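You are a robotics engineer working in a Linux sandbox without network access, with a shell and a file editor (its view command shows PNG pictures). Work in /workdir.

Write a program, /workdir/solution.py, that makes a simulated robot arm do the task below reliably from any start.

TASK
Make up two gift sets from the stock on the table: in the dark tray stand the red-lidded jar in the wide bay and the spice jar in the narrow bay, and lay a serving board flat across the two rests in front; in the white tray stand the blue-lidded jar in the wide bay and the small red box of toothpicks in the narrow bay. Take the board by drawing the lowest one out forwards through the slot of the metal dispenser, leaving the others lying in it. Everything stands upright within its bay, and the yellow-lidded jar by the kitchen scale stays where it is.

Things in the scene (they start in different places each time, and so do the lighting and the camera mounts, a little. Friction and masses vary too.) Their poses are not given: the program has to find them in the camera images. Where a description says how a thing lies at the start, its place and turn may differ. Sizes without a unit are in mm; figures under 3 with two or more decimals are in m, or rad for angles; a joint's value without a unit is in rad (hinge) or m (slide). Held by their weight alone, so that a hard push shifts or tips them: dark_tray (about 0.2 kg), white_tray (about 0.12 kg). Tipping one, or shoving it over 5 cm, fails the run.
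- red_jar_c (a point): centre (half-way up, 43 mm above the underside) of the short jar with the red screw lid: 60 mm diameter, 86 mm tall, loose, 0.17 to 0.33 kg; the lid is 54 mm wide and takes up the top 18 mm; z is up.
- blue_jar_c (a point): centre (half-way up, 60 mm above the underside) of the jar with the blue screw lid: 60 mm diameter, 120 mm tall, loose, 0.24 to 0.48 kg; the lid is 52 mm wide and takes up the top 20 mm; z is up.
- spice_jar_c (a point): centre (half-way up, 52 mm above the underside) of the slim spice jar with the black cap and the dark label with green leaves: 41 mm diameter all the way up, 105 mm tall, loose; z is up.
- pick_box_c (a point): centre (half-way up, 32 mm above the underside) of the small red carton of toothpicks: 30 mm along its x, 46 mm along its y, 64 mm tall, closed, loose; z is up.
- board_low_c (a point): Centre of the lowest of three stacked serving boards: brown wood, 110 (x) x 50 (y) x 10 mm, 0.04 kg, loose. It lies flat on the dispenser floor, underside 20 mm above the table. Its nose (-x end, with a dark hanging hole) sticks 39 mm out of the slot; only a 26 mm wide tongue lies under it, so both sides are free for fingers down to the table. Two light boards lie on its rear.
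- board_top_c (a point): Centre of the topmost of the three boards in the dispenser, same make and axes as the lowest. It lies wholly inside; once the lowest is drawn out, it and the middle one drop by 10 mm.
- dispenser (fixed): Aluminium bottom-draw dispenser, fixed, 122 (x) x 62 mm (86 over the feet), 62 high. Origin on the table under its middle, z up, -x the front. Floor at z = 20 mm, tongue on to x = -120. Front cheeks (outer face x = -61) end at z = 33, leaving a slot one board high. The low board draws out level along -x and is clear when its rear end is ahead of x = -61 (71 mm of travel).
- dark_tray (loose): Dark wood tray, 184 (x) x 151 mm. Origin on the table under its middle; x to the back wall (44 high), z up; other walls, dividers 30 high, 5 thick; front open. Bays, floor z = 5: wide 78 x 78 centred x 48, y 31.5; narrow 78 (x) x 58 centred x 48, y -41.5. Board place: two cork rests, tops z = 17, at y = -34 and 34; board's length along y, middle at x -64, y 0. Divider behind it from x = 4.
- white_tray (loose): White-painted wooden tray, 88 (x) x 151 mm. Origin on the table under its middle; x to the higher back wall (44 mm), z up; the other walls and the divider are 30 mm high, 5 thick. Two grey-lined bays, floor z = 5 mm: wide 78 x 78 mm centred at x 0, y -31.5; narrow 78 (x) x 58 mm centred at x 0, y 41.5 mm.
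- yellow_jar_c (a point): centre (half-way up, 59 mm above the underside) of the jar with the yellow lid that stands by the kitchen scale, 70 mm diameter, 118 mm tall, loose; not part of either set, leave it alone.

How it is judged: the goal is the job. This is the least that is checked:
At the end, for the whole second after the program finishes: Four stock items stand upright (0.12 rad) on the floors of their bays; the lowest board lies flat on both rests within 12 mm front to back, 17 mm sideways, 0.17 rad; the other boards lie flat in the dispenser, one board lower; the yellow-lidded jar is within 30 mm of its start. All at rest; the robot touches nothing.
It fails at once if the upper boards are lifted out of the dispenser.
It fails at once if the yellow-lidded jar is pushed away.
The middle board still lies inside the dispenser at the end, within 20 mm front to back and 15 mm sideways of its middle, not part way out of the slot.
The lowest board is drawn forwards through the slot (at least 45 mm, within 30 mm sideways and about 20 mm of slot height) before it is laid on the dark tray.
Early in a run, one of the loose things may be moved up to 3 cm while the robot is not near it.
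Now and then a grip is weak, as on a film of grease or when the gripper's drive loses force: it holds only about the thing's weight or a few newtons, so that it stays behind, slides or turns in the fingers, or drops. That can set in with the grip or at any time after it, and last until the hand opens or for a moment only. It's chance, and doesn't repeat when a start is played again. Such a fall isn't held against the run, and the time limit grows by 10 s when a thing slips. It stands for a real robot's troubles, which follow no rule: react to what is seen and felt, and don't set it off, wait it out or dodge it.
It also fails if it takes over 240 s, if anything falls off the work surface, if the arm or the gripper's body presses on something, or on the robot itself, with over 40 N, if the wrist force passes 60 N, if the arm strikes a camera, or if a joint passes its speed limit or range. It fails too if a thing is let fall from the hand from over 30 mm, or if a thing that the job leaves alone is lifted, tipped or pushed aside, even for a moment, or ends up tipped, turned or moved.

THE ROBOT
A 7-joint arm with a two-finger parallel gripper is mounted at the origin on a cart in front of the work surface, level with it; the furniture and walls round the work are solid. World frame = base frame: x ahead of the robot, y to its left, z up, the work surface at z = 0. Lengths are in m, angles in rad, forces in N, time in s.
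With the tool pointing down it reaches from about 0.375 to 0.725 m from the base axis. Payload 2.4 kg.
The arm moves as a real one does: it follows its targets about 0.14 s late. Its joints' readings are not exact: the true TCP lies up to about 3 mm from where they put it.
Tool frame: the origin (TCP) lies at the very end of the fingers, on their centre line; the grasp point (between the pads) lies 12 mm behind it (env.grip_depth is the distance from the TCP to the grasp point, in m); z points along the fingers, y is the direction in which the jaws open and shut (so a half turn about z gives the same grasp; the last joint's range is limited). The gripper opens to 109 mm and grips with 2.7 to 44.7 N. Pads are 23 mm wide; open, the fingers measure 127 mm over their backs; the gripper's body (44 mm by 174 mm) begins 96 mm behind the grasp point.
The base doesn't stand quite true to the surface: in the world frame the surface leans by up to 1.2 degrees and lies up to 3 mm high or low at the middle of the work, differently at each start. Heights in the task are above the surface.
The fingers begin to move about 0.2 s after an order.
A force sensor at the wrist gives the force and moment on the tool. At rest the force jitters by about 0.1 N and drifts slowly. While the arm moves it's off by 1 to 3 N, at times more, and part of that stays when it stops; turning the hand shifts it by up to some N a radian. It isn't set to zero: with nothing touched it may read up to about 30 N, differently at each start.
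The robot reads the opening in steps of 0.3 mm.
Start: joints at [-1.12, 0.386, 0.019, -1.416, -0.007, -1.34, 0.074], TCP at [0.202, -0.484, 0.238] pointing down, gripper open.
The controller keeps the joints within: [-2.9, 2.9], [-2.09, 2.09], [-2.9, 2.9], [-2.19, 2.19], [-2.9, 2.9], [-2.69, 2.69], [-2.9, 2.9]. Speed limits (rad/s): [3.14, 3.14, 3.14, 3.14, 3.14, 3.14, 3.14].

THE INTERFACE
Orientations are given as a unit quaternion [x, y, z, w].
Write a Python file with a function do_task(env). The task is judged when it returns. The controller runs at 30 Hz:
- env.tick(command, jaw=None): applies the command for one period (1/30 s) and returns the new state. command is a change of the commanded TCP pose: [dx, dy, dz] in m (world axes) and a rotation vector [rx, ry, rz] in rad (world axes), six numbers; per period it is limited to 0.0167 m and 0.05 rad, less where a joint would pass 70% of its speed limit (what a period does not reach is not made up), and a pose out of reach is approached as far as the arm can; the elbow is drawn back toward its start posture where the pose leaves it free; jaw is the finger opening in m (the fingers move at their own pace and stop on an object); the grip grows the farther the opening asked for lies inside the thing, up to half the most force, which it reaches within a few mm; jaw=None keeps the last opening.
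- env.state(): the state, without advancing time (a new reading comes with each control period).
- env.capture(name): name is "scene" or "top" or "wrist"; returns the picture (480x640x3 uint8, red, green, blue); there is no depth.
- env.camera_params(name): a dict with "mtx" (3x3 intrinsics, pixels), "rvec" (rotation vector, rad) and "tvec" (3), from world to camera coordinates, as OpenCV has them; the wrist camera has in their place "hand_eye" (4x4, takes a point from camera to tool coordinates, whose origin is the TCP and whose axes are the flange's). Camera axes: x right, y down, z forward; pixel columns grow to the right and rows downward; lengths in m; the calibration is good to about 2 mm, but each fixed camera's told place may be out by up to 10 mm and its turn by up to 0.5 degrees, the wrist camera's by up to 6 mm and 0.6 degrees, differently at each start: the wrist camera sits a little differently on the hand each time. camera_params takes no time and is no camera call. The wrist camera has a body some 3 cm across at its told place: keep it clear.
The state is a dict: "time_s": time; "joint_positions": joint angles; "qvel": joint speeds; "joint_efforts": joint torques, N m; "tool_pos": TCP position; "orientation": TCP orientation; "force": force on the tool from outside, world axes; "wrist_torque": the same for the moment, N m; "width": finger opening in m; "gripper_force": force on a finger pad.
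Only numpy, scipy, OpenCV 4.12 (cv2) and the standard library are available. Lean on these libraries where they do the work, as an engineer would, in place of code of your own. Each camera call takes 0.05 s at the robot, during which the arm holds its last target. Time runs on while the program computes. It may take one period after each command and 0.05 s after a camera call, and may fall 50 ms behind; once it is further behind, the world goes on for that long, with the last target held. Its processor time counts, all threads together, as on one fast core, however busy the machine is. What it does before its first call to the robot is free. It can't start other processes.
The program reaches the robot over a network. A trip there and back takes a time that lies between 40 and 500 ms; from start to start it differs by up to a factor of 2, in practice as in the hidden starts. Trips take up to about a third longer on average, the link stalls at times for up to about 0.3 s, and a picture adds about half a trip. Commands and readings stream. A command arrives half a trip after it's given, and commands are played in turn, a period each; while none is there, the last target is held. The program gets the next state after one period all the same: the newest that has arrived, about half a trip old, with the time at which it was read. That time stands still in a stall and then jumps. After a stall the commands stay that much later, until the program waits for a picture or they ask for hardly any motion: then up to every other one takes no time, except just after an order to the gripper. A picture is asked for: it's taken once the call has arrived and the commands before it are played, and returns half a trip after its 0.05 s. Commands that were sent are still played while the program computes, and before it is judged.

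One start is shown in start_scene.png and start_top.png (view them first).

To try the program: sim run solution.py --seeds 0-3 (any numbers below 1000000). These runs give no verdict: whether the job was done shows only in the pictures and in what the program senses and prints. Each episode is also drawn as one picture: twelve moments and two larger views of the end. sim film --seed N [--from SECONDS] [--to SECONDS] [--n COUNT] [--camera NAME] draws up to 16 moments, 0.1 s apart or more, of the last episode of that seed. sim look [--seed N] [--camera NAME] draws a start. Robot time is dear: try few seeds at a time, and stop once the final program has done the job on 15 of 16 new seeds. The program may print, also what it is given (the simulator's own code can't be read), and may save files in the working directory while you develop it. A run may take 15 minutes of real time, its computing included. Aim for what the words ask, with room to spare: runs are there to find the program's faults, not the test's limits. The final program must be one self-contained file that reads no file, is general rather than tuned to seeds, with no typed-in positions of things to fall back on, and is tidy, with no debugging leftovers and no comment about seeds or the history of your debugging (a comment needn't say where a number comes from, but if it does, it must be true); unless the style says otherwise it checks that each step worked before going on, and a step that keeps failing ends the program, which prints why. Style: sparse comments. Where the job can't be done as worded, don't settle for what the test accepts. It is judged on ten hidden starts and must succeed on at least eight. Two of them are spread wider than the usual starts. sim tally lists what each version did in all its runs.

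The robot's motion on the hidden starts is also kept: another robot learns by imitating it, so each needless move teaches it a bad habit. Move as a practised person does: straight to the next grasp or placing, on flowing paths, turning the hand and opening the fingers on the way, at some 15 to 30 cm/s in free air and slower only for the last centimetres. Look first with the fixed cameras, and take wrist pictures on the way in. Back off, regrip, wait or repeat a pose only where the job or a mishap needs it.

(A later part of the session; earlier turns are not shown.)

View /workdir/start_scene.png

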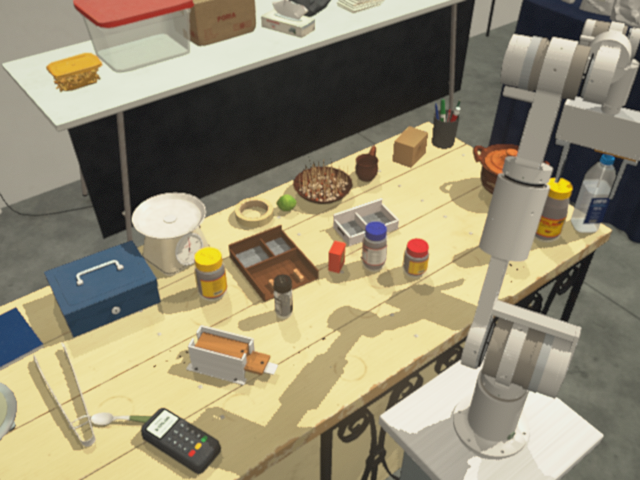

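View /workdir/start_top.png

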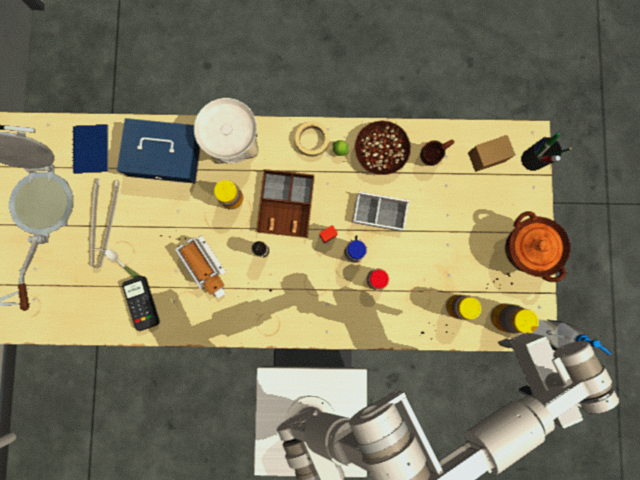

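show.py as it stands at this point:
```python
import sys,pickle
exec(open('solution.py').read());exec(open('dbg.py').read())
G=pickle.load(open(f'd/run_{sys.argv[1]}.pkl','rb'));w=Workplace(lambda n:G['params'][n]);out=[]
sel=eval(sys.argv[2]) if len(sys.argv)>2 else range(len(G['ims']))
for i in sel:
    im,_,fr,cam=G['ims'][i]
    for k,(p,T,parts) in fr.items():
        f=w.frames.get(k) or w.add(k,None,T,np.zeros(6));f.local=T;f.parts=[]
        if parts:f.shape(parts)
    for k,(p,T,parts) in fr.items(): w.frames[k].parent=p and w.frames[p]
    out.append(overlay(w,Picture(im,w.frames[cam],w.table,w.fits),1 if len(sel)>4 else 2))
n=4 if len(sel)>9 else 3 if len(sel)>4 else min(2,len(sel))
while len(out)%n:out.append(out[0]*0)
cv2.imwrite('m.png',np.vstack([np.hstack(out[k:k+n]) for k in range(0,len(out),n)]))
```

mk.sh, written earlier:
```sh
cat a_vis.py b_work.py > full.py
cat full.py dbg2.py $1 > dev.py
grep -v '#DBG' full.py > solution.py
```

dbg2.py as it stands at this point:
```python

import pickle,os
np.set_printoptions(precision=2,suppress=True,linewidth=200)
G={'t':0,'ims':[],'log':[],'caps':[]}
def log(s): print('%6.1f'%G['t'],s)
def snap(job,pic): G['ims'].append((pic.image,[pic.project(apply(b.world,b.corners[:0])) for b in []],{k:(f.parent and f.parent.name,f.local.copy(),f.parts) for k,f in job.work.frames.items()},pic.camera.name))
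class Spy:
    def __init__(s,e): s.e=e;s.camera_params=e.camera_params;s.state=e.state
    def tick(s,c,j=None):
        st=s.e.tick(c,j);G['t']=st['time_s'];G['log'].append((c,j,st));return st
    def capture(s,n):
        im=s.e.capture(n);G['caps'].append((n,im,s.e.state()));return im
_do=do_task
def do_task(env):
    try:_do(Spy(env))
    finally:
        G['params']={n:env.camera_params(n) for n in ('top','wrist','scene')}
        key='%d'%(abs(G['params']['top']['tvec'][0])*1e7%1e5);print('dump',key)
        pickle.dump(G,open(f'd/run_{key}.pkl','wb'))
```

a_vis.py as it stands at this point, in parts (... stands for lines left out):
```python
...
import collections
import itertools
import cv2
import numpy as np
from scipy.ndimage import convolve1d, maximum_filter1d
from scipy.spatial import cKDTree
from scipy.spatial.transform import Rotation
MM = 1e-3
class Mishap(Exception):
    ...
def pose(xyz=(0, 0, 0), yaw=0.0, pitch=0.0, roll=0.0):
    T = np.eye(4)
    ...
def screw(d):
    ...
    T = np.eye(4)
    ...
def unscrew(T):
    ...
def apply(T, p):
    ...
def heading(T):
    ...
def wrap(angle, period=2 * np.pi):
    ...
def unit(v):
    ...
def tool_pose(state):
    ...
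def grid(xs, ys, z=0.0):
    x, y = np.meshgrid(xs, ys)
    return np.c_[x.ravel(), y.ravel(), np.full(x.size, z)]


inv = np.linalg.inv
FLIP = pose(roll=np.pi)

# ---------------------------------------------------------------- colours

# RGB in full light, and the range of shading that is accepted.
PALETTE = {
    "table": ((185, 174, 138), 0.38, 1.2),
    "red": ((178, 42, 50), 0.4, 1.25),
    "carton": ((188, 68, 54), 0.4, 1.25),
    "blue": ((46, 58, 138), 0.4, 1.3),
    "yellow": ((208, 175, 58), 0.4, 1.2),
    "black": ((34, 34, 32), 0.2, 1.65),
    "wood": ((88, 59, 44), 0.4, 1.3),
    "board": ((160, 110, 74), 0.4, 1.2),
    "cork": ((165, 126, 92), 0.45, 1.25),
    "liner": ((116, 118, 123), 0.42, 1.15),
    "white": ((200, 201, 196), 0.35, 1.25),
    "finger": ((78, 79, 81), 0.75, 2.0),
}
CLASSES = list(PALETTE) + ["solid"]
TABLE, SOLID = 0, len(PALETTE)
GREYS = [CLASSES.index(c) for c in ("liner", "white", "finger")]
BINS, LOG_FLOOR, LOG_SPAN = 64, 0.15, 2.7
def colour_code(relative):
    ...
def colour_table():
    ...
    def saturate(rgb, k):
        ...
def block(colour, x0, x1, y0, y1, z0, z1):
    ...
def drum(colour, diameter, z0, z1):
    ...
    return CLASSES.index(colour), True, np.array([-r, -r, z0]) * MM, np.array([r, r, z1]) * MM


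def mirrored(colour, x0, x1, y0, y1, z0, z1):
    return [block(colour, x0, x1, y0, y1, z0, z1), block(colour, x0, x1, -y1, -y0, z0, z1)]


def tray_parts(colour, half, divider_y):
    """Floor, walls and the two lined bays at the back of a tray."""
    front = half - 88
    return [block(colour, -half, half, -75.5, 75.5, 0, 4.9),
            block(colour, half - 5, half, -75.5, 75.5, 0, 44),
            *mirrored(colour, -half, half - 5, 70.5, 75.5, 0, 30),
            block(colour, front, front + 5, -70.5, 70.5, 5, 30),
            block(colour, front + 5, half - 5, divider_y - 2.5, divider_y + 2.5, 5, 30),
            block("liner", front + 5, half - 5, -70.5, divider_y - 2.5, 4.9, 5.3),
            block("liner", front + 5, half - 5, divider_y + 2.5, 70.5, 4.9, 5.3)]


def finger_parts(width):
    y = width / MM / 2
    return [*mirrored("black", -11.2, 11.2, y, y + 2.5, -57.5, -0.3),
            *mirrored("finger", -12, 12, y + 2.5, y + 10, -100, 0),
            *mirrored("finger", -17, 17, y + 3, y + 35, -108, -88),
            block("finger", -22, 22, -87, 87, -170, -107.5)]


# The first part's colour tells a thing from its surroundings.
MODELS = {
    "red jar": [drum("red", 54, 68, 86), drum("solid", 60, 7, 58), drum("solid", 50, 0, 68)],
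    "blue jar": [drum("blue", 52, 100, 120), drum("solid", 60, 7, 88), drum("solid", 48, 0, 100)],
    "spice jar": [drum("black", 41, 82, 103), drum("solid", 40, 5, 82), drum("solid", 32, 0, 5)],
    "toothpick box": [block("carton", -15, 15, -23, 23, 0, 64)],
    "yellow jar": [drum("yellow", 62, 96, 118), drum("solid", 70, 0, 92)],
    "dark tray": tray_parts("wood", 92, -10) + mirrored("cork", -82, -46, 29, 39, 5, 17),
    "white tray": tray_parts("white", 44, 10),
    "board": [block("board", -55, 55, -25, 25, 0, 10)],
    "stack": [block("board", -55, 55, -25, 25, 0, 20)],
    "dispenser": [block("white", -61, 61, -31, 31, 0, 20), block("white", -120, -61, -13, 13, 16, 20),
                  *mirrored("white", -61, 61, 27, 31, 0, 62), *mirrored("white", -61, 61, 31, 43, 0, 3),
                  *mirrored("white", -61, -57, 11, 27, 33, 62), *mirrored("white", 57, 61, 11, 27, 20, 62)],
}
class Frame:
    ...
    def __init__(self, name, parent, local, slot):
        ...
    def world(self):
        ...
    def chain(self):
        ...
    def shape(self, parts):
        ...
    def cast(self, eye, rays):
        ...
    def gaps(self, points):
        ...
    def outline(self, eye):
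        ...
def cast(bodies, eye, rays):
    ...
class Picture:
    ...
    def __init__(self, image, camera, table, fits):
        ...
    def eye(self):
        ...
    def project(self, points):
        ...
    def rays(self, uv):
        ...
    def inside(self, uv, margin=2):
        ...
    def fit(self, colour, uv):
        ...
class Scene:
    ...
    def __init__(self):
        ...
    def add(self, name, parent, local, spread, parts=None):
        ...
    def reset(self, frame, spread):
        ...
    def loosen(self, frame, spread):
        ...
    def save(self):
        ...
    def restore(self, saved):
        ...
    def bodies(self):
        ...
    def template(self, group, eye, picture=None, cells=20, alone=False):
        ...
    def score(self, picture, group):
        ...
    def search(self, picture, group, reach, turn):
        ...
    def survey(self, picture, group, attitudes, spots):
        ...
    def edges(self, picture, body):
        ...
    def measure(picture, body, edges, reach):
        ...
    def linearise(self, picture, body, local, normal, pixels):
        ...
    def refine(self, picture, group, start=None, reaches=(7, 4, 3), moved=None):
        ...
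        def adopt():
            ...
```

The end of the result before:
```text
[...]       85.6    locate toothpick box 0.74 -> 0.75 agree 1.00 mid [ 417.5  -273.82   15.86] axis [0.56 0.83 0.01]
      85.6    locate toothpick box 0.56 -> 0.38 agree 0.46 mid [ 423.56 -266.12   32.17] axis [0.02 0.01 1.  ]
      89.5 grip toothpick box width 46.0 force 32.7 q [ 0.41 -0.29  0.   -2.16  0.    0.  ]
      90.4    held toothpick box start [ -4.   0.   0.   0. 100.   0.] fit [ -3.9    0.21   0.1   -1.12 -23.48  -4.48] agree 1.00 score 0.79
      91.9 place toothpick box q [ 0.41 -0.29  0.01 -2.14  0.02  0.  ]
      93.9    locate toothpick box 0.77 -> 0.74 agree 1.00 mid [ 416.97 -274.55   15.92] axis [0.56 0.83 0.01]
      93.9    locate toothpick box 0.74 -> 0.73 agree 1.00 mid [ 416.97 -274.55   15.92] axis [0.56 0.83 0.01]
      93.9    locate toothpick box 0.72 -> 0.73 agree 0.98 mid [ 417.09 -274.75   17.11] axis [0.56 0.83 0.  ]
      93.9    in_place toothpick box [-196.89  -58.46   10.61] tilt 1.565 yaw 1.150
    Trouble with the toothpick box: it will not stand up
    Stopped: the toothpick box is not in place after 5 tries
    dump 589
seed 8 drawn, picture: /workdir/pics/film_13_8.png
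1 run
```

```bash
cd /workdir; python3 show.py 589 '[0,1,2,3,4,5]'; cat > t6.py <<'E'
import pickle,sys,numpy as np
np.set_printoptions(precision=1,suppress=True,linewidth=200)
G=pickle.load(open('d/run_589.pkl','rb'))
for i in (0,1,3,5,7,9):
    fr=G['ims'][i][2];T=fr['table'][1];print(i,'table z at spot',(T@[.41,-.29,0,1])[2]*1e3,T[2,:2]*1e3,fr['wrist'][1][:3,3]*1e3)
for a,b in((12.4,13.8),(22.6,24)):
  for c,j,s in G['log'][::2]:
    if a<s['time_s']<b: print('%.2f'%s['time_s'],(s['tool_pos']*1e3),'%.1f'%(s['width']*1e3),s['force']-G['log'][0][2]['force'])
E
python3 t6.py
```

View /workdir/m.png

```text
0 table z at spot 0.34014216466611785 [ 4.8 -2.8] [  75.2   17.5 -177.2]
1 table z at spot -5.66905270667902 [-5.9  5.8] [  76.7   20.  -176.2]
3 table z at spot -4.619830410839417 [-7.9  4.6] [  76.8   19.4 -176.3]
5 table z at spot -4.368940052062686 [-3.4  4.6] [  77.1   18.3 -176.8]
7 table z at spot -4.628972060350256 [-0.5  5.9] [  76.8   18.  -177. ]
9 table z at spot -4.277858899653391 [0.5 6.6] [  76.7   17.9 -177.1]
12.41 [ 498.4 -251.7  124.6] 76.3 [ 2.  -1.5 -0.1]
12.47 [ 493.7 -252.4  113.8] 76.1 [ 2.9 -0.2  1.5]
12.53 [ 489.5 -253.3  104.2] 76.1 [ 1.3  0.6 -0.6]
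12.60 [ 485.  -254.8   93.2] 76.1 [ 0.9 -0.6 -0.7]
12.68 [ 480.4 -256.6   80.7] 76.1 [0.2 0.2 0.3]
12.74 [ 477.3 -258.3   69.2] 76.1 [ 1.   0.1 -0.4]
12.81 [ 475.3 -259.7   57.6] 76.1 [ 1.  -0.7  0.9]
12.88 [ 475.2 -259.    45.7] 76.1 [ 1.9 -0.8 -0.1]
12.94 [ 474.8 -258.9   34.1] 76.1 [ 1.8  0.2 -0.9]
13.00 [ 474.4 -259.    24.9] 76.1 [ 1.6 -0.7 -1.2]
13.07 [ 474.  -259.1   15.2] 76.1 [ 1.7 -0.4 -0.1]
13.14 [ 474.1 -258.7    8.8] 76.1 [ 2.2  0.2 -0.5]
13.21 [ 474.2 -258.6    4.3] 76.1 [ 0.5 -0.3 -1.1]
13.27 [ 474.2 -258.5    1.8] 76.1 [ 1.3  0.3 -0.4]
13.33 [ 474.2 -258.5    1. ] 76.1 [ 0.   1.8 10.5]
13.40 [ 473.3 -260.7    0.9] 71.0 [-1.7 -1.8  5.8]
13.47 [ 472.4 -263.6    0.8] 62.5 [0.5 0.1 6.2]
13.53 [ 473.2 -262.5    0.8] 54.3 [ 0.3 -2.5 10.1]
13.59 [ 473.2 -263.     0.8] 46.6 [ 0.9 -1.   9.7]
13.64 [ 473.2 -263.     0.8] 46.6 [ 0.5 -1.5 10.3]
13.74 [ 473.2 -263.     0.8] 46.6 [ 0.2 -1.3 11.1]
13.79 [ 473.2 -263.     0.8] 46.6 [-0.1 -0.9 11.5]
22.67 [ 409.9 -287.9   84.7] 76.1 [-0.4  1.7  0.5]
22.73 [ 410.  -287.7   82.8] 76.1 [-1.   0.6  0. ]
22.79 [ 410.1 -287.5   80.7] 76.1 [-0.1  0.2 -0.3]
22.84 [ 410.2 -287.4   78.8] 76.1 [-1.2  0.4 -0.8]
22.93 [ 410.6 -287.2   73.2] 76.1 [-0.6  1.7  0.8]
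22.99 [ 410.7 -287.1   67.4] 76.1 [-0.8  1.9 -0.8]
23.07 [ 411.4 -286.3   56.8] 76.1 [-1.3  1.6 -0.5]
23.12 [ 411.9 -285.4   47.2] 76.1 [-1.3  1.5  1.2]
23.18 [ 412.2 -284.8   37.2] 76.1 [-1.9  1.4  0. ]
23.26 [ 411.9 -284.9   25.6] 76.1 [-1.1  2.4  0.2]
23.32 [ 411.7 -285.1   17.3] 76.1 [-1.9  0.3 -1.1]
23.40 [ 410.8 -285.6   10.2] 76.1 [-0.7  1.5  0.2]
23.46 [ 409.9 -286.3    6.2] 76.1 [-0.6  1.2 -0.1]
23.51 [ 409.  -287.     3.9] 76.1 [-1.   1.  -0.3]
23.58 [ 408.6 -286.7    1.9] 75.0 [-0.5  1.3  3.3]
23.65 [ 406.4 -285.4    1.4] 68.1 [-4.9  6.4 18.4]
23.73 [ 406.5 -285.4    1.4] 56.7 [-5.2  4.6 18.5]
23.79 [ 406.5 -285.6    1.4] 48.1 [-4.8  5.2 18.8]
23.87 [ 406.5 -285.7    1.4] 46.0 [-5.3  4.8 18.7]
23.91 [ 406.5 -285.7    1.4] 46.0 [-5.2  4.8 18.7]
23.98 [ 406.5 -285.7    1.4] 46.0 [-5.2  4.8 18.7]
```

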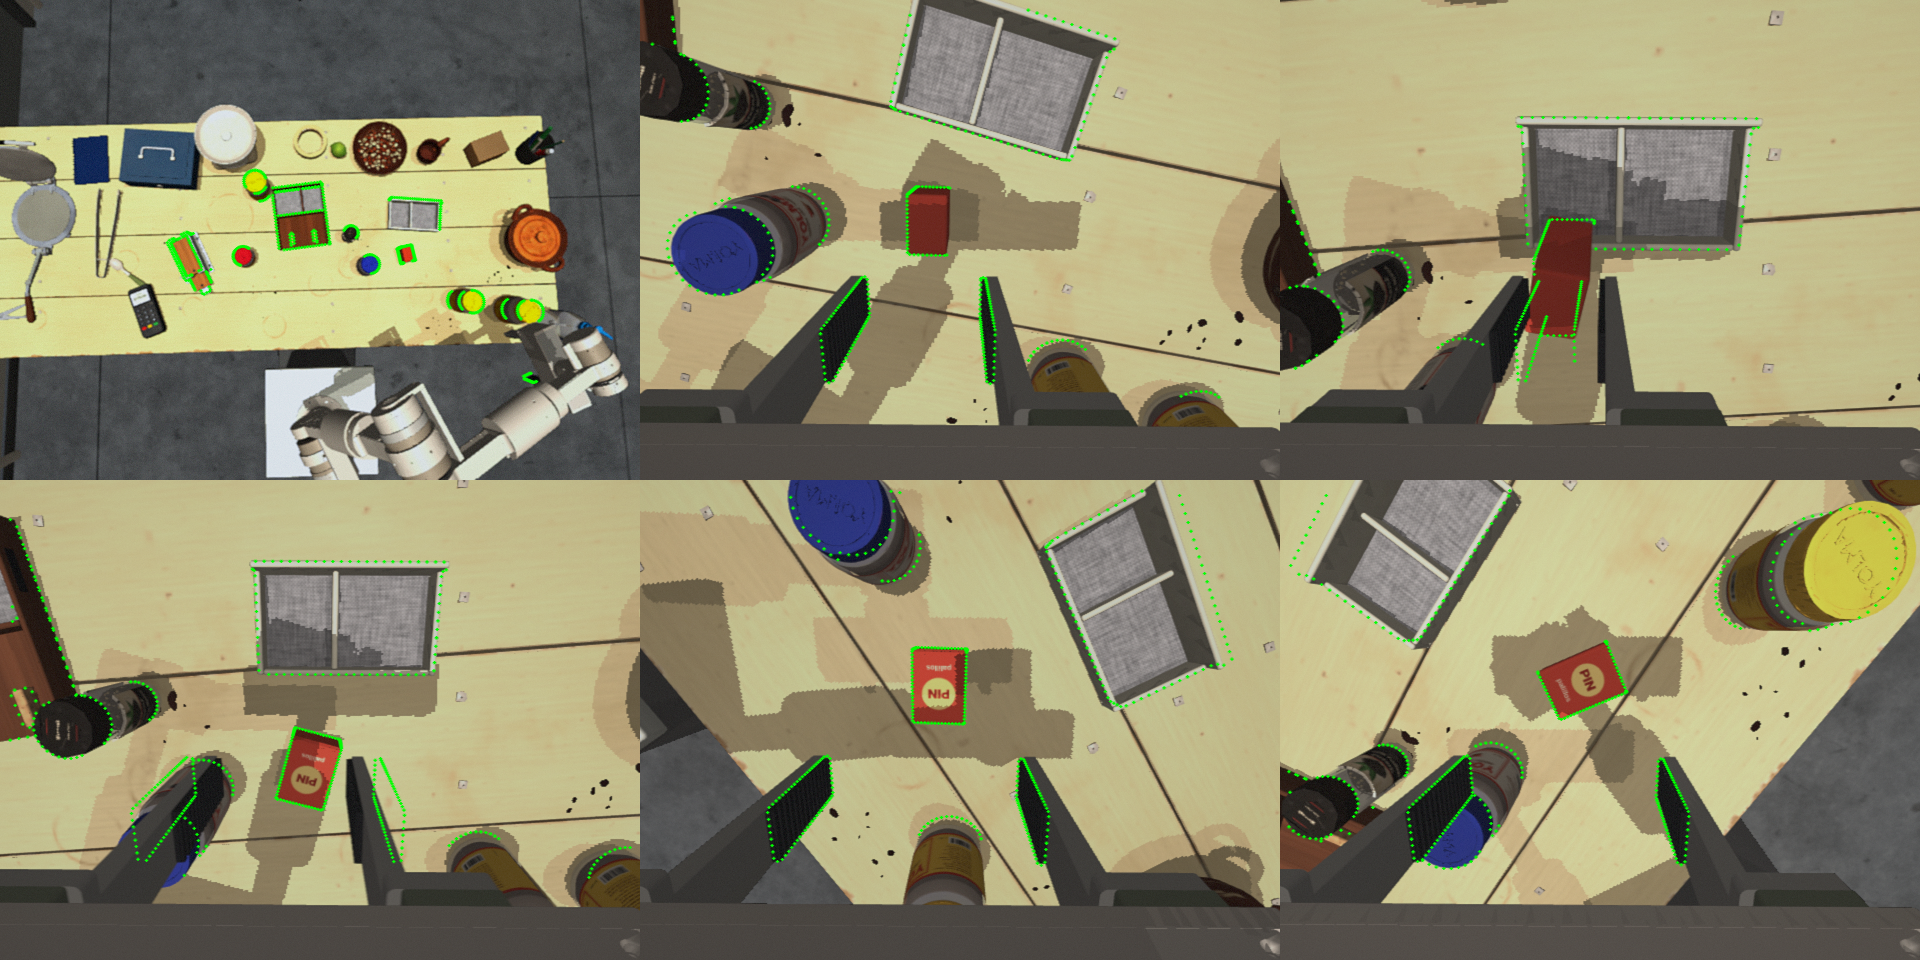

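```bash
cd /workdir; cat > sfm.py <<'E'
import pickle,sys,glob
exec(open('solution.py').read())
from scipy.optimize import least_squares
np.set_printoptions(precision=1,suppress=True,linewidth=200)
sift=cv2.SIFT_create(contrastThreshold=.02)
for key in sys.argv[1:]:
    G=pickle.load(open(f'd/run_{key}.pkl','rb'));P=G['params']['wrist'];K=P['mtx'];he=P['hand_eye']
    caps=[c for c in G['caps'] if c[0]=='wrist'][:16];fr=G['ims'][-1][2];tb=fr['table'][1]
    T=[tool_pose(c[2]) for c in caps]
    def ground(i,uv,x,e=None):
        q=(uv-K[:2,2]-x[10:12])/(K[0,0]+x[9]);q=q*(1+x[12]*.01*(q*q).sum(1,keepdims=True))
        C=T[i]@(screw(e*1e-3) if e is not None else np.eye(4))@he@screw(x[:6]*1e-3);d=np.c_[q,np.ones(len(q))]@C[:3,:3].T;o=C[:3,3]
        n=np.array([-x[7]*1e-3,-x[8]*1e-3,1]);t=(x[6]*1e-3+n[0]*.5-n@o)/(d@n);return o+d*t[:,None]
    x0=np.r_[unscrew(inv(he)@fr['wrist'][1])*1e3,apply(tb,(.5,0,0))[2]*1e3,tb[2,:2]*1e3,0,0,0,0]
    F=[]
    for i,c in enumerate(caps):
        g=cv2.cvtColor(c[1],cv2.COLOR_RGB2GRAY);k,d=sift.detectAndCompute(g,None);uv=np.array([p.pt for p in k])-.25
        sz=np.array([p.size for p in k]);med=cv2.medianBlur(c[1],31).astype(float);m=med[uv[:,1].astype(int),uv[:,0].astype(int)]
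        ok=(m[:,1]>130)&(m[:,2]<.9*m[:,1])&(m[:,2]>.6*m[:,1])&(sz<12)&(uv[:,1]<390)
        F.append((uv[ok],d[ok],ground(i,uv[ok],x0)))
    M=[]
    for i,j in itertools.combinations(range(len(F)),2):
        if not len(F[i][0]) or not len(F[j][0]):continue
        D=np.linalg.norm(F[i][2][:,None]-F[j][2],axis=2);S=np.linalg.norm(F[i][1][:,None]-F[j][1],axis=2)+1e4*(D>.016)
        b=S.argmin(1);a=np.arange(len(b));ok=(S[a,b]<210)&(S.argmin(0)[b]==a)
        if ok.sum()>2:M.append((i,j,F[i][0][a[ok]],F[j][0][b[ok]]))
    print(key,sum(len(m[2]) for m in M),'matches; filter   ',x0[:9])
    for free in [(0,0,0,0),(1,1,1,1)]:
        def res(y):
            x=y[:13]*np.r_[np.ones(9),free];e=y[13:].reshape(-1,6)
            return np.concatenate([((ground(i,a,x,e[i])-ground(j,b,x,e[j]))[:,:2]*1e3).ravel() for i,j,a,b in M]+[y[:6]*.03,y[9:13]*.01,(e*(.8,.8,.8,.3,.3,.3)).ravel()])
        y=np.r_[x0,np.zeros(6*len(F))]
        for fs in (2,.4): r=least_squares(res,y,loss='cauchy',f_scale=fs,max_nfev=15);y=r.x
        print('    cost %.0f med %.2f'%(r.cost,np.median(abs(r.fun))),y[:9],y[9:13],'e rms',y[13:].reshape(-1,6).std(0))
E
export OMP_NUM_THREADS=1; for k in 589 86690 8273 61495; do python3 sfm.py $k > s_$k.txt 2>&1 & done; wait; cat s_*.txt
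```

```text
589 4850 matches; filter    [  0.3  -1.4  -0.4  10.4  10.9 -17.   -1.4   2.1   7.7]
    cost 29 med 0.00 [-17.7  43.7 150.9   2.7   9.8 -22.  133.2 -32.2 -25.1] [-0. -0. -0. -0.] e rms [42.  10.3 53.   1.   0.8  1.3]
    cost 30 med 0.00 [-17.7  43.5 151.9 -31.2   8.1 -22.5 133.2 -39.1 -19.4] [120.4   2.4  28.3 -12.8] e rms [42.  10.4 53.   1.7  1.6  2.8]
61495 542 matches; filter    [ -0.1  -2.6   4.7   3.2  -3.5   4.8  -3.5 -15.8   4.9]
    cost 162 med 0.27 [ -0.5   0.8   1.1   4.7   1.6   3.3   7.5 -18.4   3.8] [-0. -0. -0. -0.] e rms [1.1 1.2 0.8 1.7 1.2 3.9]
    cost 162 med 0.27 [  0.1   1.    0.3   4.    1.4   3.2   7.6 -18.4   4.4] [ 0.9  0.7  0.4 -0.1] e rms [1.1 1.2 0.8 1.9 1.3 4. ]
8273 1313 matches; filter    [ 0.8 -0.1 -0.1  6.9 -0.4  1.2 -5.4 14.4  1. ]
    cost 142 med 0.10 [ 16.7   8.2 172.7   9.5   4.8  -8.6 181.3  18.1  11.6] [-0.  0. -0.  0.] e rms [153.8 195.9  57.    1.6   0.2   2.7]
    cost 473 med 0.55 [  6.7   0.5  32.  -57.8   9.   -6.7  26.   17.8   7.8] [85.9  1.4 26.9 -0.4] e rms [49.9 61.7 10.   1.   0.8  1.5]
86690 961 matches; filter    [ 1.1  2.8 -3.4 12.3 -1.4  3.8 -2.6 -5.8  3. ]
    cost 278 med 0.55 [-12.2 105.8 199.    2.1   6.1 -10.9  52.1 -25.9   8.9] [ 0. -0.  0.  0.] e rms [ 38.7 142.4  36.5   1.5   2.3   5. ]
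    cost 348 med 0.45 [ 12.9  23.4  43.  -65.   -2.9   7.5 -23.9 -25.7  -1.5] [96.9  1.2 26.7 -0.4] e rms [13.8 52.1  2.6  0.5  3.3  3.3]
```

```bash
cd /workdir; python3 - <<'E'
s=open('sfm.py').read()
s=s[:s.index('    for free in')]+'''
    def proj(i,X,x,e):
        C=T[i]@screw(e*1e-3)@he@screw(x[:6]*1e-3);p=apply(inv(C),X);q=p[:,:2]/p[:,2:];q=q*(1-x[12]*.01*(q*q).sum(1,keepdims=True))
        return q*(K[0,0]+x[9])+K[:2,2]+x[10:12]
    M=[(i,j,a[:25],b[:25]) for i,j,a,b in M if np.linalg.norm(T[i][:3,3]-T[j][:3,3])>.02 or abs(heading(T[i])-heading(T[j]))>.2]
    for free in [(0,0,0,0),(1,1,1,1)]:
        def res(y,fs):
            x=y[:13]*np.r_[np.ones(9),free];e=y[13:].reshape(-1,6)
            r=np.concatenate([(proj(j,ground(i,a,x,e[i]),x,e[j])-b).ravel() for i,j,a,b in M])
            return np.r_[np.sign(r)*fs*np.sqrt(np.log1p((r/fs)**2)),y[:3]*.12,y[3:6]*.08,y[9:13]*.03,(e*(1,1,1,.3,.3,.3)).ravel()]
        y=np.r_[x0,np.zeros(6*len(F))]
        for fs in (4,.7): r=least_squares(res,y,args=(fs,),max_nfev=20);y=r.x
        print('    cost %.0f med %.2f'%(r.cost,np.median(abs(r.fun))),y[:9],y[9:13],'e rms',y[13:].reshape(-1,6).std(0))
    print(y[13:].reshape(-1,6).T)
'''
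open('sfm.py','w').write(s)
E
export OMP_NUM_THREADS=1; for k in 589 86690 8273 61495; do python3 sfm.py $k > s_$k.txt 2>&1 & done; wait; cat s_*.txt
```

```text
589 4850 matches; filter    [  0.3  -1.4  -0.4  10.4  10.9 -17.   -1.4   2.1   7.7]
    cost 1963 med 0.75 [  3.1  -3.4  -0.4   0.7  -1.3  -1.8  -1.5 -15.6  -5.6] [ 0. -0. -0.  0.] e rms [1.2 0.6 0.4 1.4 1.4 2.7]
    cost 1958 med 0.75 [  1.7  -3.2  -0.7   0.4  -1.8  -3.2  -2.7 -17.6  -7. ] [ 1.6 -1.9  0.7 -0.4] e rms [1.2 0.7 0.4 1.4 1.3 2.6]
[[ 1.4  0.3 -0.4 -3.4  1.6 -0.2 -1.   0.2 -0.7  0.8  0.2  0.5 -0.2  1.2 -0.9  0.7]
 [-1.4 -0.5  0.8  1.   0.8  0.6 -0.7  0.1 -0.8  0.4  0.6  0.  -0.3  0.1 -1.   0.2]
 [-1.   0.   0.1  0.1 -0.1  0.1  0.3 -0.2  0.3 -0.6  0.4 -0.1  0.3 -0.1  0.5 -0.1]
 [ 1.8 -2.  -0.4 -1.6  2.5 -2.4  1.1  1.2  1.1 -0.5 -1.2  1.  -0.1  0.1  1.1 -1.5]
 [ 3.9  1.  -0.6 -1.   1.2 -0.8 -0.1 -1.2 -0.9  0.9  0.6 -0.6 -0.6  0.  -1.9  0.1]
 [-3.9 -0.3  3.7  4.9 -5.3 -0.7 -2.2 -0.4 -1.9  1.8  2.4 -0.1  0.4  1.7 -1.4  1.1]]
61495 542 matches; filter    [ -0.1  -2.6   4.7   3.2  -3.5   4.8  -3.5 -15.8   4.9]
    cost 408 med 0.38 [ -0.3  -0.2   4.2   4.8   2.3   3.6   3.9 -16.8   4.8] [ 0. -0. -0. -0.] e rms [0.8 1.  0.6 1.7 1.1 2.6]
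    cost 405 med 0.38 [  1.7   0.3   3.6   1.9   1.8   3.3   2.  -15.9   6.5] [3.5 2.3 2.3 0.1] e rms [0.9 0.9 0.6 1.7 1.  2.5]
[[-0.1  1.2 -1.9  0.  -0.7  1.4 -0.3  1.5 -0.2 -0.6  0.  -0.1 -0.4]
 [ 0.3 -0.4  2.1 -0.1  0.8 -1.8  0.2  0.2 -0.6 -0.3 -0.3  0.7 -0.7]
 [-0.1  0.1  0.4  0.3 -0.4  0.   0.3 -0.6  0.1 -0.4  0.7 -1.3  1. ]
 [-0.2  1.1 -2.7  0.9 -0.7  2.7 -0.7 -3.2  2.1  1.2 -1.  -0.9  1.3]
 [-1.2  0.7 -1.   0.8 -0.3  0.6 -1.5  1.8  1.1  0.2 -0.5  0.4 -0.9]
 [-3.6 -1.3  4.9  0.1 -0.  -3.9  3.  -1.3 -0.1 -2.2  0.2  3.3  1. ]]
8273 1313 matches; filter    [ 0.8 -0.1 -0.1  6.9 -0.4  1.2 -5.4 14.4  1. ]
    cost 1187 med 0.85 [ 0.5  0.5  0.4  5.4  3.9  3.5 -0.2 17.   7.7] [-0.  0.  0. -0.] e rms [0.6 0.5 0.6 1.6 1.2 1.2]
    cost 1187 med 0.85 [ 0.6 -0.3  0.2  4.7  3.6  3.7 -1.6 17.3  8.2] [ 1.9  0.1 -0.2 -0.1] e rms [0.6 0.5 0.5 1.5 1.2 1.3]
[[-0.1  0.3  1.5 -0.9  0.7 -0.4  0.1 -0.7  0.9 -0.5 -0.2  0.2 -0.2  0.  -0.6]
 [-0.5  0.2  0.   0.3  0.7 -0.6  0.4  0.2 -1.1 -0.3 -0.  -0.1  0.3  0.9 -0.4]
 [-0.2 -0.1 -1.1 -0.1 -0.6  0.5 -0.4  0.4 -0.7 -0.   0.6  0.   0.6  0.1  1. ]
 [ 1.2  1.8  1.7 -1.4 -2.4 -1.8 -1.2 -2.6  0.8  0.3  0.4  1.7  2.1 -0.9 -0.1]
 [ 1.1  0.2  2.9 -0.1 -0.5  0.4  0.7 -1.6 -0.1 -1.2  0.3  1.   0.5 -1.2 -2. ]
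 [-1.2 -1.7  1.7  2.3  1.3 -1.2  2.  -0.4 -1.8 -1.   0.2 -0.5 -0.  -0.7  1.2]]
86690 961 matches; filter    [ 1.1  2.8 -3.4 12.3 -1.4  3.8 -2.6 -5.8  3. ]
    cost 857 med 0.64 [  0.7   0.8   2.7   5.9   0.5   5.8  -4.2 -18.8  -3.5] [-0. -0. -0.  0.] e rms [0.8 1.  0.4 2.  1.2 2.6]
    cost 855 med 0.66 [  0.1   2.3   2.7   6.3   0.3   5.6  -5.4 -18.5  -2.9] [ 0.9 -1.   1.9 -0.3] e rms [0.7 0.9 0.4 1.8 1.1 2.6]
[[ 0.7 -0.7  2.  -1.   0.2  0.2  0.5  0.3 -0.1 -0.3 -0.7  0.4 -0.3 -0.6 -0.7]
 [-2.  -1.1  0.1  1.8  0.8  0.7 -0.5 -0.5 -0.6  0.3 -0.2  1.3  0.3 -0.3 -0.2]
 [-0.4  0.5 -0.3 -0.2 -0.6  0.6 -0.5  0.5 -0.  -0.   0.1 -0.3 -0.1  0.   0.9]
 [ 1.   2.6 -0.7 -3.2  0.7 -1.4  1.   4.   1.2  0.4 -1.2 -1.9 -0.2 -2.6  0. ]
 [ 1.5 -1.5  0.9 -0.5  1.5  0.7  1.2  0.4 -0.9 -0.8 -0.5 -0.3 -1.   1.5 -1.7]
 [-4.9 -1.9 -3.1  4.6  1.   1.4 -3.2  0.2 -1.7 -0.1  0.7  4.  -0.   2.9  0.7]]
```

```bash
cd /workdir; python3 - <<'E'
s=open('sfm.py').read()
s=s[:s.index('    for free in')]+'''
    w=Workplace(lambda n:G['params'][n]);w.picture(*caps[0]);cam=w.frames['wrist']
    mu=unscrew(inv(he)@cam.local)*1e3;Wi=np.linalg.cholesky(inv(w.cov[np.ix_(cam.slot,cam.slot)]*1e6)).T
    def res(y,fs):
        x=y[:13]*np.r_[np.ones(9),0,0,0,0];e=y[13:].reshape(-1,6)
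        r=np.concatenate([(proj(j,ground(i,a,x,e[i]),x,e[j])-b).ravel() for i,j,a,b in M])
        return np.r_[np.sign(r)*fs*np.sqrt(np.log1p((r/fs)**2)),Wi@(y[:6]-mu)*1.5,y[9:13],(e*(1.5,1.5,1.5,.3,.3,.3)).ravel()]
    y=np.r_[x0,np.zeros(6*len(F))]
    for fs in (4,.7): r=least_squares(res,y,args=(fs,),max_nfev=20);y=r.x
    print('    cost %.0f med %.2f'%(r.cost,np.median(abs(r.fun))),y[:9],'pads',mu)
    pickle.dump((y,[T[i]@screw(e*1e-3) for i,e in enumerate(y[13:].reshape(-1,6))],caps),open(f'd/sfm_{key}.pkl','wb'))
'''
open('sfm.py','w').write(s)
E
export OMP_NUM_THREADS=1; echo 7918 77184 51818 8273 86690 64591 61495 95265 589| xargs -n1 -P4 python3 sfm.py
cat > t7.py <<'E'
import pickle,glob,sys
exec(open('solution.py').read())
from scipy.optimize import least_squares
np.set_printoptions(precision=1,suppress=True,linewidth=200)
F=colour_table();colour_table=lambda:F;R=collections.defaultdict(list)
for key in '7918 77184 51818 8273 86690 64591 61495 95265'.split():
    G=pickle.load(open(f'd/run_{key}.pkl','rb'));y,TT,caps=pickle.load(open(f'd/sfm_{key}.pkl','rb'))
    w=Workplace(lambda n:G['params'][n]);he=w.frames['wrist'].local;w.calibrated=True
    table=pose((.5,0,y[6]*1e-3))@screw(np.r_[0,0,0,y[8]*1e-3,-y[7]*1e-3,0])@pose((-.5,0,0));row=collections.defaultdict(list)
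    for im,_,fr,cam in G['ims']:
        i=[k for k,c in enumerate(caps) if c[1] is im or (c[1]==im).all()]
        if not i:continue
        for k,(p,T,parts) in fr.items():
            f=w.frames.get(k) or w.add(k,None,T,np.zeros(6));f.local=T;f.parts=[]
            if parts:f.shape(MODELS.get(k,parts))
        for k,(p,T,parts) in fr.items(): w.frames[k].parent=p and w.frames[p]
        pic=Picture(im,w.frames['wrist'],w.table,w.fits);ms=[]
        for k in ('dark tray','white tray','dispenser',*STOCK):
            b=w.frames[k]
            if b.parent is w.table and abs(b.local[2,3])<.003 and w.score(pic,w.group(k))[1]>.75:
                sv=w.save();w.reset(b,(8,8,8,0,0,30))
                if w.refine(pic,w.group(k)) and w.agreement>.7: ms.append((b,b.local,[(g,w.measure(pic,g,w.edges(pic,g),2.5)) for g in w.group(k)]))
                w.restore(sv)
        w.table.local=table;w.tool.local=TT[i[0]];w.frames['wrist'].local=he@screw(y[:6]*1e-3)
        for b,L,m in ms:
            def res(x):
                b.local=pose((L[0,3]+x[0]*1e-3,L[1,3]+x[1]*1e-3,x[2]*1e-3),heading(L)+x[3]*1e-2)
                return np.concatenate([w.linearise(pic,g,*mm)[0] for g,mm in m]+[x[3:]*.1])
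            x=least_squares(res,np.zeros(4),loss='soft_l1',f_scale=.5).x;d=pic.eye[2]-b.middle[2]-b.size[2]/3
            R[b.name].append(x[2]/d/10);row[b.name].append(x[2])
    print(key,{k:np.array(v) for k,v in row.items()})
for k,v in R.items():print(k,len(v),'depth bias %% median %.2f sd %.2f'%(np.median(v),np.std(v)))
E
python3 t7.py
```

```text
51818 612 matches; filter    [ 0.7 -4.1 -4.2  4.7 -4.2 -0.5 -3.6  5.2 12.1]
    cost 391 med 0.31 [ 0.4 -4.7 -1.1  2.5 -3.3 -2.7 -0.9  0.8 12.1] pads [ 0.2 -4.7 -1.   2.4 -2.4 -2.9]
77184 715 matches; filter    [ 4.8 -2.1 -2.6  8.6  1.8  1.5 -2.2 -9.1 -5.4]
    cost 536 med 0.42 [  4.8  -2.5   1.2   7.1   1.2   3.3  -0.8 -17.9  -2.2] pads [ 4.2 -3.5  1.3  2.4  3.2 -1.4]
7918 744 matches; filter    [-1.5 -3.1 -2.2  8.6  5.1  4.4  1.4  2.5 16.9]
    cost 593 med 0.37 [-1.8 -4.2  1.8  3.6  6.2  5.9  1.6 -6.6  9.7] pads [-1.9 -4.6  1.9  2.1  5.8  1. ]
61495 542 matches; filter    [ -0.1  -2.6   4.7   3.2  -3.5   4.8  -3.5 -15.8   4.9]
    cost 428 med 0.42 [ -1.6  -1.9   4.    2.4   4.1   3.4   3.3 -18.2   3.2] pads [-1.7 -2.1  3.9  2.   3.9  0.2]
64591 566 matches; filter    [ 0.3  3.7 -3.1 -1.4 -4.9  1.6 -3.8 -4.4 14.9]
    cost 615 med 0.79 [-0.6  4.3 -3.  -1.3 -0.6 -2.1  1.1 -7.5 17.7] pads [-0.8  4.2 -3.  -1.4 -0.2 -4.8]
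86690 961 matches; filter    [ 1.1  2.8 -3.4 12.3 -1.4  3.8 -2.6 -5.8  3. ]
    cost 873 med 0.68 [  0.7   2.3  -3.4   5.9   1.    5.3   2.  -18.2  -3.8] pads [ 0.1  1.4 -3.4  1.2  3.1  2.1]
8273 1313 matches; filter    [ 0.8 -0.1 -0.1  6.9 -0.4  1.2 -5.4 14.4  1. ]
    cost 1196 med 0.87 [ 0.1 -0.9  3.5  4.2  4.1  3.6 -3.6 16.3  7.5] pads [ 0.  -1.4  3.7  1.6  3.8  0.4]
95265 575 matches; filter    [ 1.7 -1.   0.9  6.3  4.4 -0.5 -4.2  8.4 13. ]
    cost 545 med 0.64 [ 3.2 -0.7  0.9  5.7 -2.5  6.8  1.8  3.1 15.8] pads [ 2.4 -1.3  0.8  3.1  0.7  1.4]
589 4850 matches; filter    [  0.3  -1.4  -0.4  10.4  10.9 -17.   -1.4   2.1   7.7]
    cost 1986 med 0.78 [  2.8  -2.4   0.6   2.3  -1.3  -5.3  -0.6 -15.8  -5.3] pads [ 2.8 -2.3  0.8  2.2 -0.8 -5.2]
7918 {'white tray': array([-4.7, -4.5]), 'toothpick box': array([-7.2]), 'red jar': array([-9.5]), 'dark tray': array([-2.3]), 'dispenser': array([-3.8, -0.3]), 'blue jar': array([-7.]), 'spice jar': array([-4.2, -5.7])}
77184 {'spice jar': array([-2. , -1.6]), 'toothpick box': array([-5.9]), 'white tray': array([-4., -4.]), 'red jar': array([-12.5]), 'dark tray': array([-3. , -2.2]), 'dispenser': array([-6.4, -3.9]), 'blue jar': array([-5.9])}
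51818 {'red jar': array([-11. ,  -9.8]), 'spice jar': array([-5.4, -5.5, -5.1]), 'toothpick box': array([-8.7]), 'white tray': array([-4.8, -5.9]), 'blue jar': array([-9.4]), 'dark tray': array([-4.5])}
8273 {'white tray': array([-4.3, -3.6, -4.5]), 'toothpick box': array([-9.]), 'red jar': array([-11.8,  -9.8,  -3.5,  -3. ,  -2.1]), 'blue jar': array([-9.8, -7.8, -7.5]), 'spice jar': array([-4.6])}
86690 {'red jar': array([-14.2,  -3.6,  -1.4,  -2.8]), 'spice jar': array([-5.3, -3.6, -6.2,  0.7]), 'dark tray': array([-1.8, -1. ]), 'toothpick box': array([-7.2]), 'white tray': array([-4.1, -5.3]), 'blue jar': array([-17.]), 'dispenser': array([-0.3, -1.9])}
64591 {'white tray': array([-3.7, -3.7, -5.3]), 'toothpick box': array([-7.1]), 'red jar': array([-9.8, -4.7, -2. , -5. , -5. ]), 'blue jar': array([-11.7,  -8.2]), 'spice jar': array([-3.9]), 'dark tray': array([-2.7, -2.2]), 'dispenser': array([-2.8])}
61495 {'spice jar': array([-3.4, -4.7, -3.9]), 'toothpick box': array([-8.2, -8.6]), 'white tray': array([-4.6, -5.6, -6.4]), 'red jar': array([-12.9,  -9.8]), 'dispenser': array([-4.4, -4.3]), 'dark tray': array([-3.5, -2.7]), 'blue jar': array([-7.5])}
95265 {'white tray': array([-4.2, -5.1, -5.8]), 'toothpick box': array([-7.2]), 'red jar': array([-9.9, -4.3, -1.2, -3.4]), 'blue jar': array([-16. ,  -8.6]), 'spice jar': array([-1.8])}
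white tray 20 depth bias % median -1.75 sd 0.29
toothpick box 9 depth bias % median -2.97 sd 0.31
red jar 24 depth bias % median -1.87 sd 1.74
dark tray 10 depth bias % median -0.81 sd 0.32
dispenser 9 depth bias % median -1.33 sd 0.77
blue jar 12 depth bias % median -3.48 sd 1.43
spice jar 17 depth bias % median -1.64 sd 0.71
```

```bash
cd /workdir; python3 - <<'E'
s=open('a_vis.py').read()
def rep(a,b):
    global s
    assert a in s,a
    s=s.replace(a,b)
a=s.index('def tray_parts');b=s.index('def finger_parts')
s=s[:a]+'''def tray_parts(colour, half, divider_y, rounding):
    """Floor, walls and the two lined bays at the back of a tray."""
    front, x, y = half - 88, half - rounding, 75.5 - rounding
    return [block(colour, -x, x, -y, y, 0, 4.9),
            block(colour, half - 5, x, -y, y, 0, 44 - rounding),
            *mirrored(colour, -x, half - 5, 70.5, y, 0, 30 - rounding),
            block(colour, front + rounding, front + 5, -70.5, 70.5, 5, 30 - rounding),
            block(colour, front + 5, half - 5, divider_y - 2.5, divider_y + 2.5, 5, 30 - rounding),
            block("liner", front + 5, half - 5, -70.5, divider_y - 2.5, 4.9, 5.3),
            block("liner", front + 5, half - 5, divider_y + 2.5, 70.5, 4.9, 5.3)]


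'''+s[b:]
rep("92, -10)","92, -10, 0.55)");rep("44, 10)","44, 10, 0.85)")
rep('drum("red", 54, 68, 86)','drum("red", 52.4, 68, 85)');rep('drum("blue", 52, 100, 120)','drum("blue", 50.5, 100, 119)')
rep('drum("black", 41, 82, 103)','drum("black", 40.3, 82, 103)');rep('drum("solid", 60, 7, 58)','drum("solid", 59, 7, 58)');rep('drum("solid", 60, 7, 88)','drum("solid", 59, 7, 88)')
rep('-15, 15, -23, 23, 0, 64)','-14.5, 14.5, -22.5, 22.5, 0.5, 63.5)')
rep('"board": [block("board", -55, 55, -25, 25, 0, 10)]','"board": [block("board", -54.6, 54.6, -24.6, 24.6, 0, 10)]')
rep('block("board", -55, 55, -25, 25, 0, 20)','block("board", -54.6, 54.6, -24.6, 24.6, 0, 20)')
rep('block("white", -61, 61, -31, 31, 0, 20)','block("white", -60.5, 60.5, -30.5, 30.5, 0, 20)')
rep('"white", -61, 61, 27, 31, 0, 62','"white", -60.5, 60.5, 27, 30.5, 0, 61.5');rep('"white", -61, 61, 31, 43, 0, 3','"white", -60.5, 60.5, 30.5, 42.5, 0, 3')
rep('"white", -61, -57, 11, 27, 33, 62','"white", -60.5, -57, 11, 27, 33, 61.5');rep('"white", 57, 61, 11, 27, 20, 62','"white", 57, 60.5, 11, 27, 20, 61.5')
rep("# The first part's colour tells a thing from its surroundings.","# Sizes are as the cameras see them, a little under the true ones because edges are rounded.\n# The first part's colour tells a thing from its surroundings.")
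rep("196), 0.35,","196), 0.28,")
open('a_vis.py','w').write(s)
E
sh mk.sh; OMP_NUM_THREADS=1 python3 t7.py
```

```text
7918 {'white tray': array([-0.9, -0.1]), 'toothpick box': array([-1.5]), 'red jar': array([-2.2]), 'dark tray': array([0.3]), 'dispenser': array([-0.9,  2.8]), 'blue jar': array([0.2]), 'spice jar': array([-1.5, -1.3])}
77184 {'spice jar': array([0.5, 1.4]), 'toothpick box': array([0.5]), 'white tray': array([0. , 1.5]), 'red jar': array([-7.3]), 'dark tray': array([-0.7, -0.9]), 'dispenser': array([-3.4, -0.8]), 'blue jar': array([0.2])}
51818 {'red jar': array([-3.9, -2.6]), 'spice jar': array([-2.6, -2.7, -1.5]), 'toothpick box': array([-1.2]), 'white tray': array([ 0.2, -1. ]), 'dark tray': array([-0.8, -2.5]), 'blue jar': array([-1.7])}
8273 {'white tray': array([0.9, 1.4, 0.6]), 'toothpick box': array([-1.3]), 'red jar': array([-6.6, -2.3,  4.2,  2.9,  6.1]), 'blue jar': array([-2.8,  0.6, -0.4]), 'spice jar': array([-0.1])}
86690 {'red jar': array([-8.3,  5. ,  5.4,  5.5]), 'spice jar': array([-3.5, -1.2, -4.6,  2.4]), 'dark tray': array([0.6, 1.7]), 'toothpick box': array([-1.4]), 'white tray': array([-0.1, -0.6]), 'blue jar': array([-8.2]), 'dispenser': array([2.9, 0.4])}
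64591 {'white tray': array([1.6, 0.4, 0.1]), 'toothpick box': array([-1.2]), 'red jar': array([-2.7,  4.1,  6. ,  4.3,  3.5,  3.1]), 'blue jar': array([-7.6, -0.2]), 'spice jar': array([-0.4]), 'dark tray': array([ 0.1, -0.7]), 'dispenser': array([-0.3])}
61495 {'spice jar': array([-1.6, -2.4, -0.7]), 'toothpick box': array([-2.4, -0.2]), 'white tray': array([ 0.2, -1.3, -1.4]), 'red jar': array([-5.9, -2.4]), 'dispenser': array([-2.4, -1.4]), 'dark tray': array([-0.9, -0.8]), 'blue jar': array([-1.])}
95265 {'white tray': array([ 1.2, -0.7, -0.3]), 'toothpick box': array([-0.7]), 'red jar': array([-2.2,  3.8,  4.6,  4.4]), 'blue jar': array([-11.5,  -1.3]), 'spice jar': array([1.2])}
white tray 20 depth bias % median 0.02 sd 0.34
toothpick box 9 depth bias % median -0.48 sd 0.32
red jar 25 depth bias % median 1.28 sd 1.98
dark tray 11 depth bias % median -0.23 sd 0.35
dispenser 9 depth bias % median -0.31 sd 0.86
blue jar 12 depth bias % median -0.47 sd 1.63
spice jar 17 depth bias % median -0.54 sd 0.72
```

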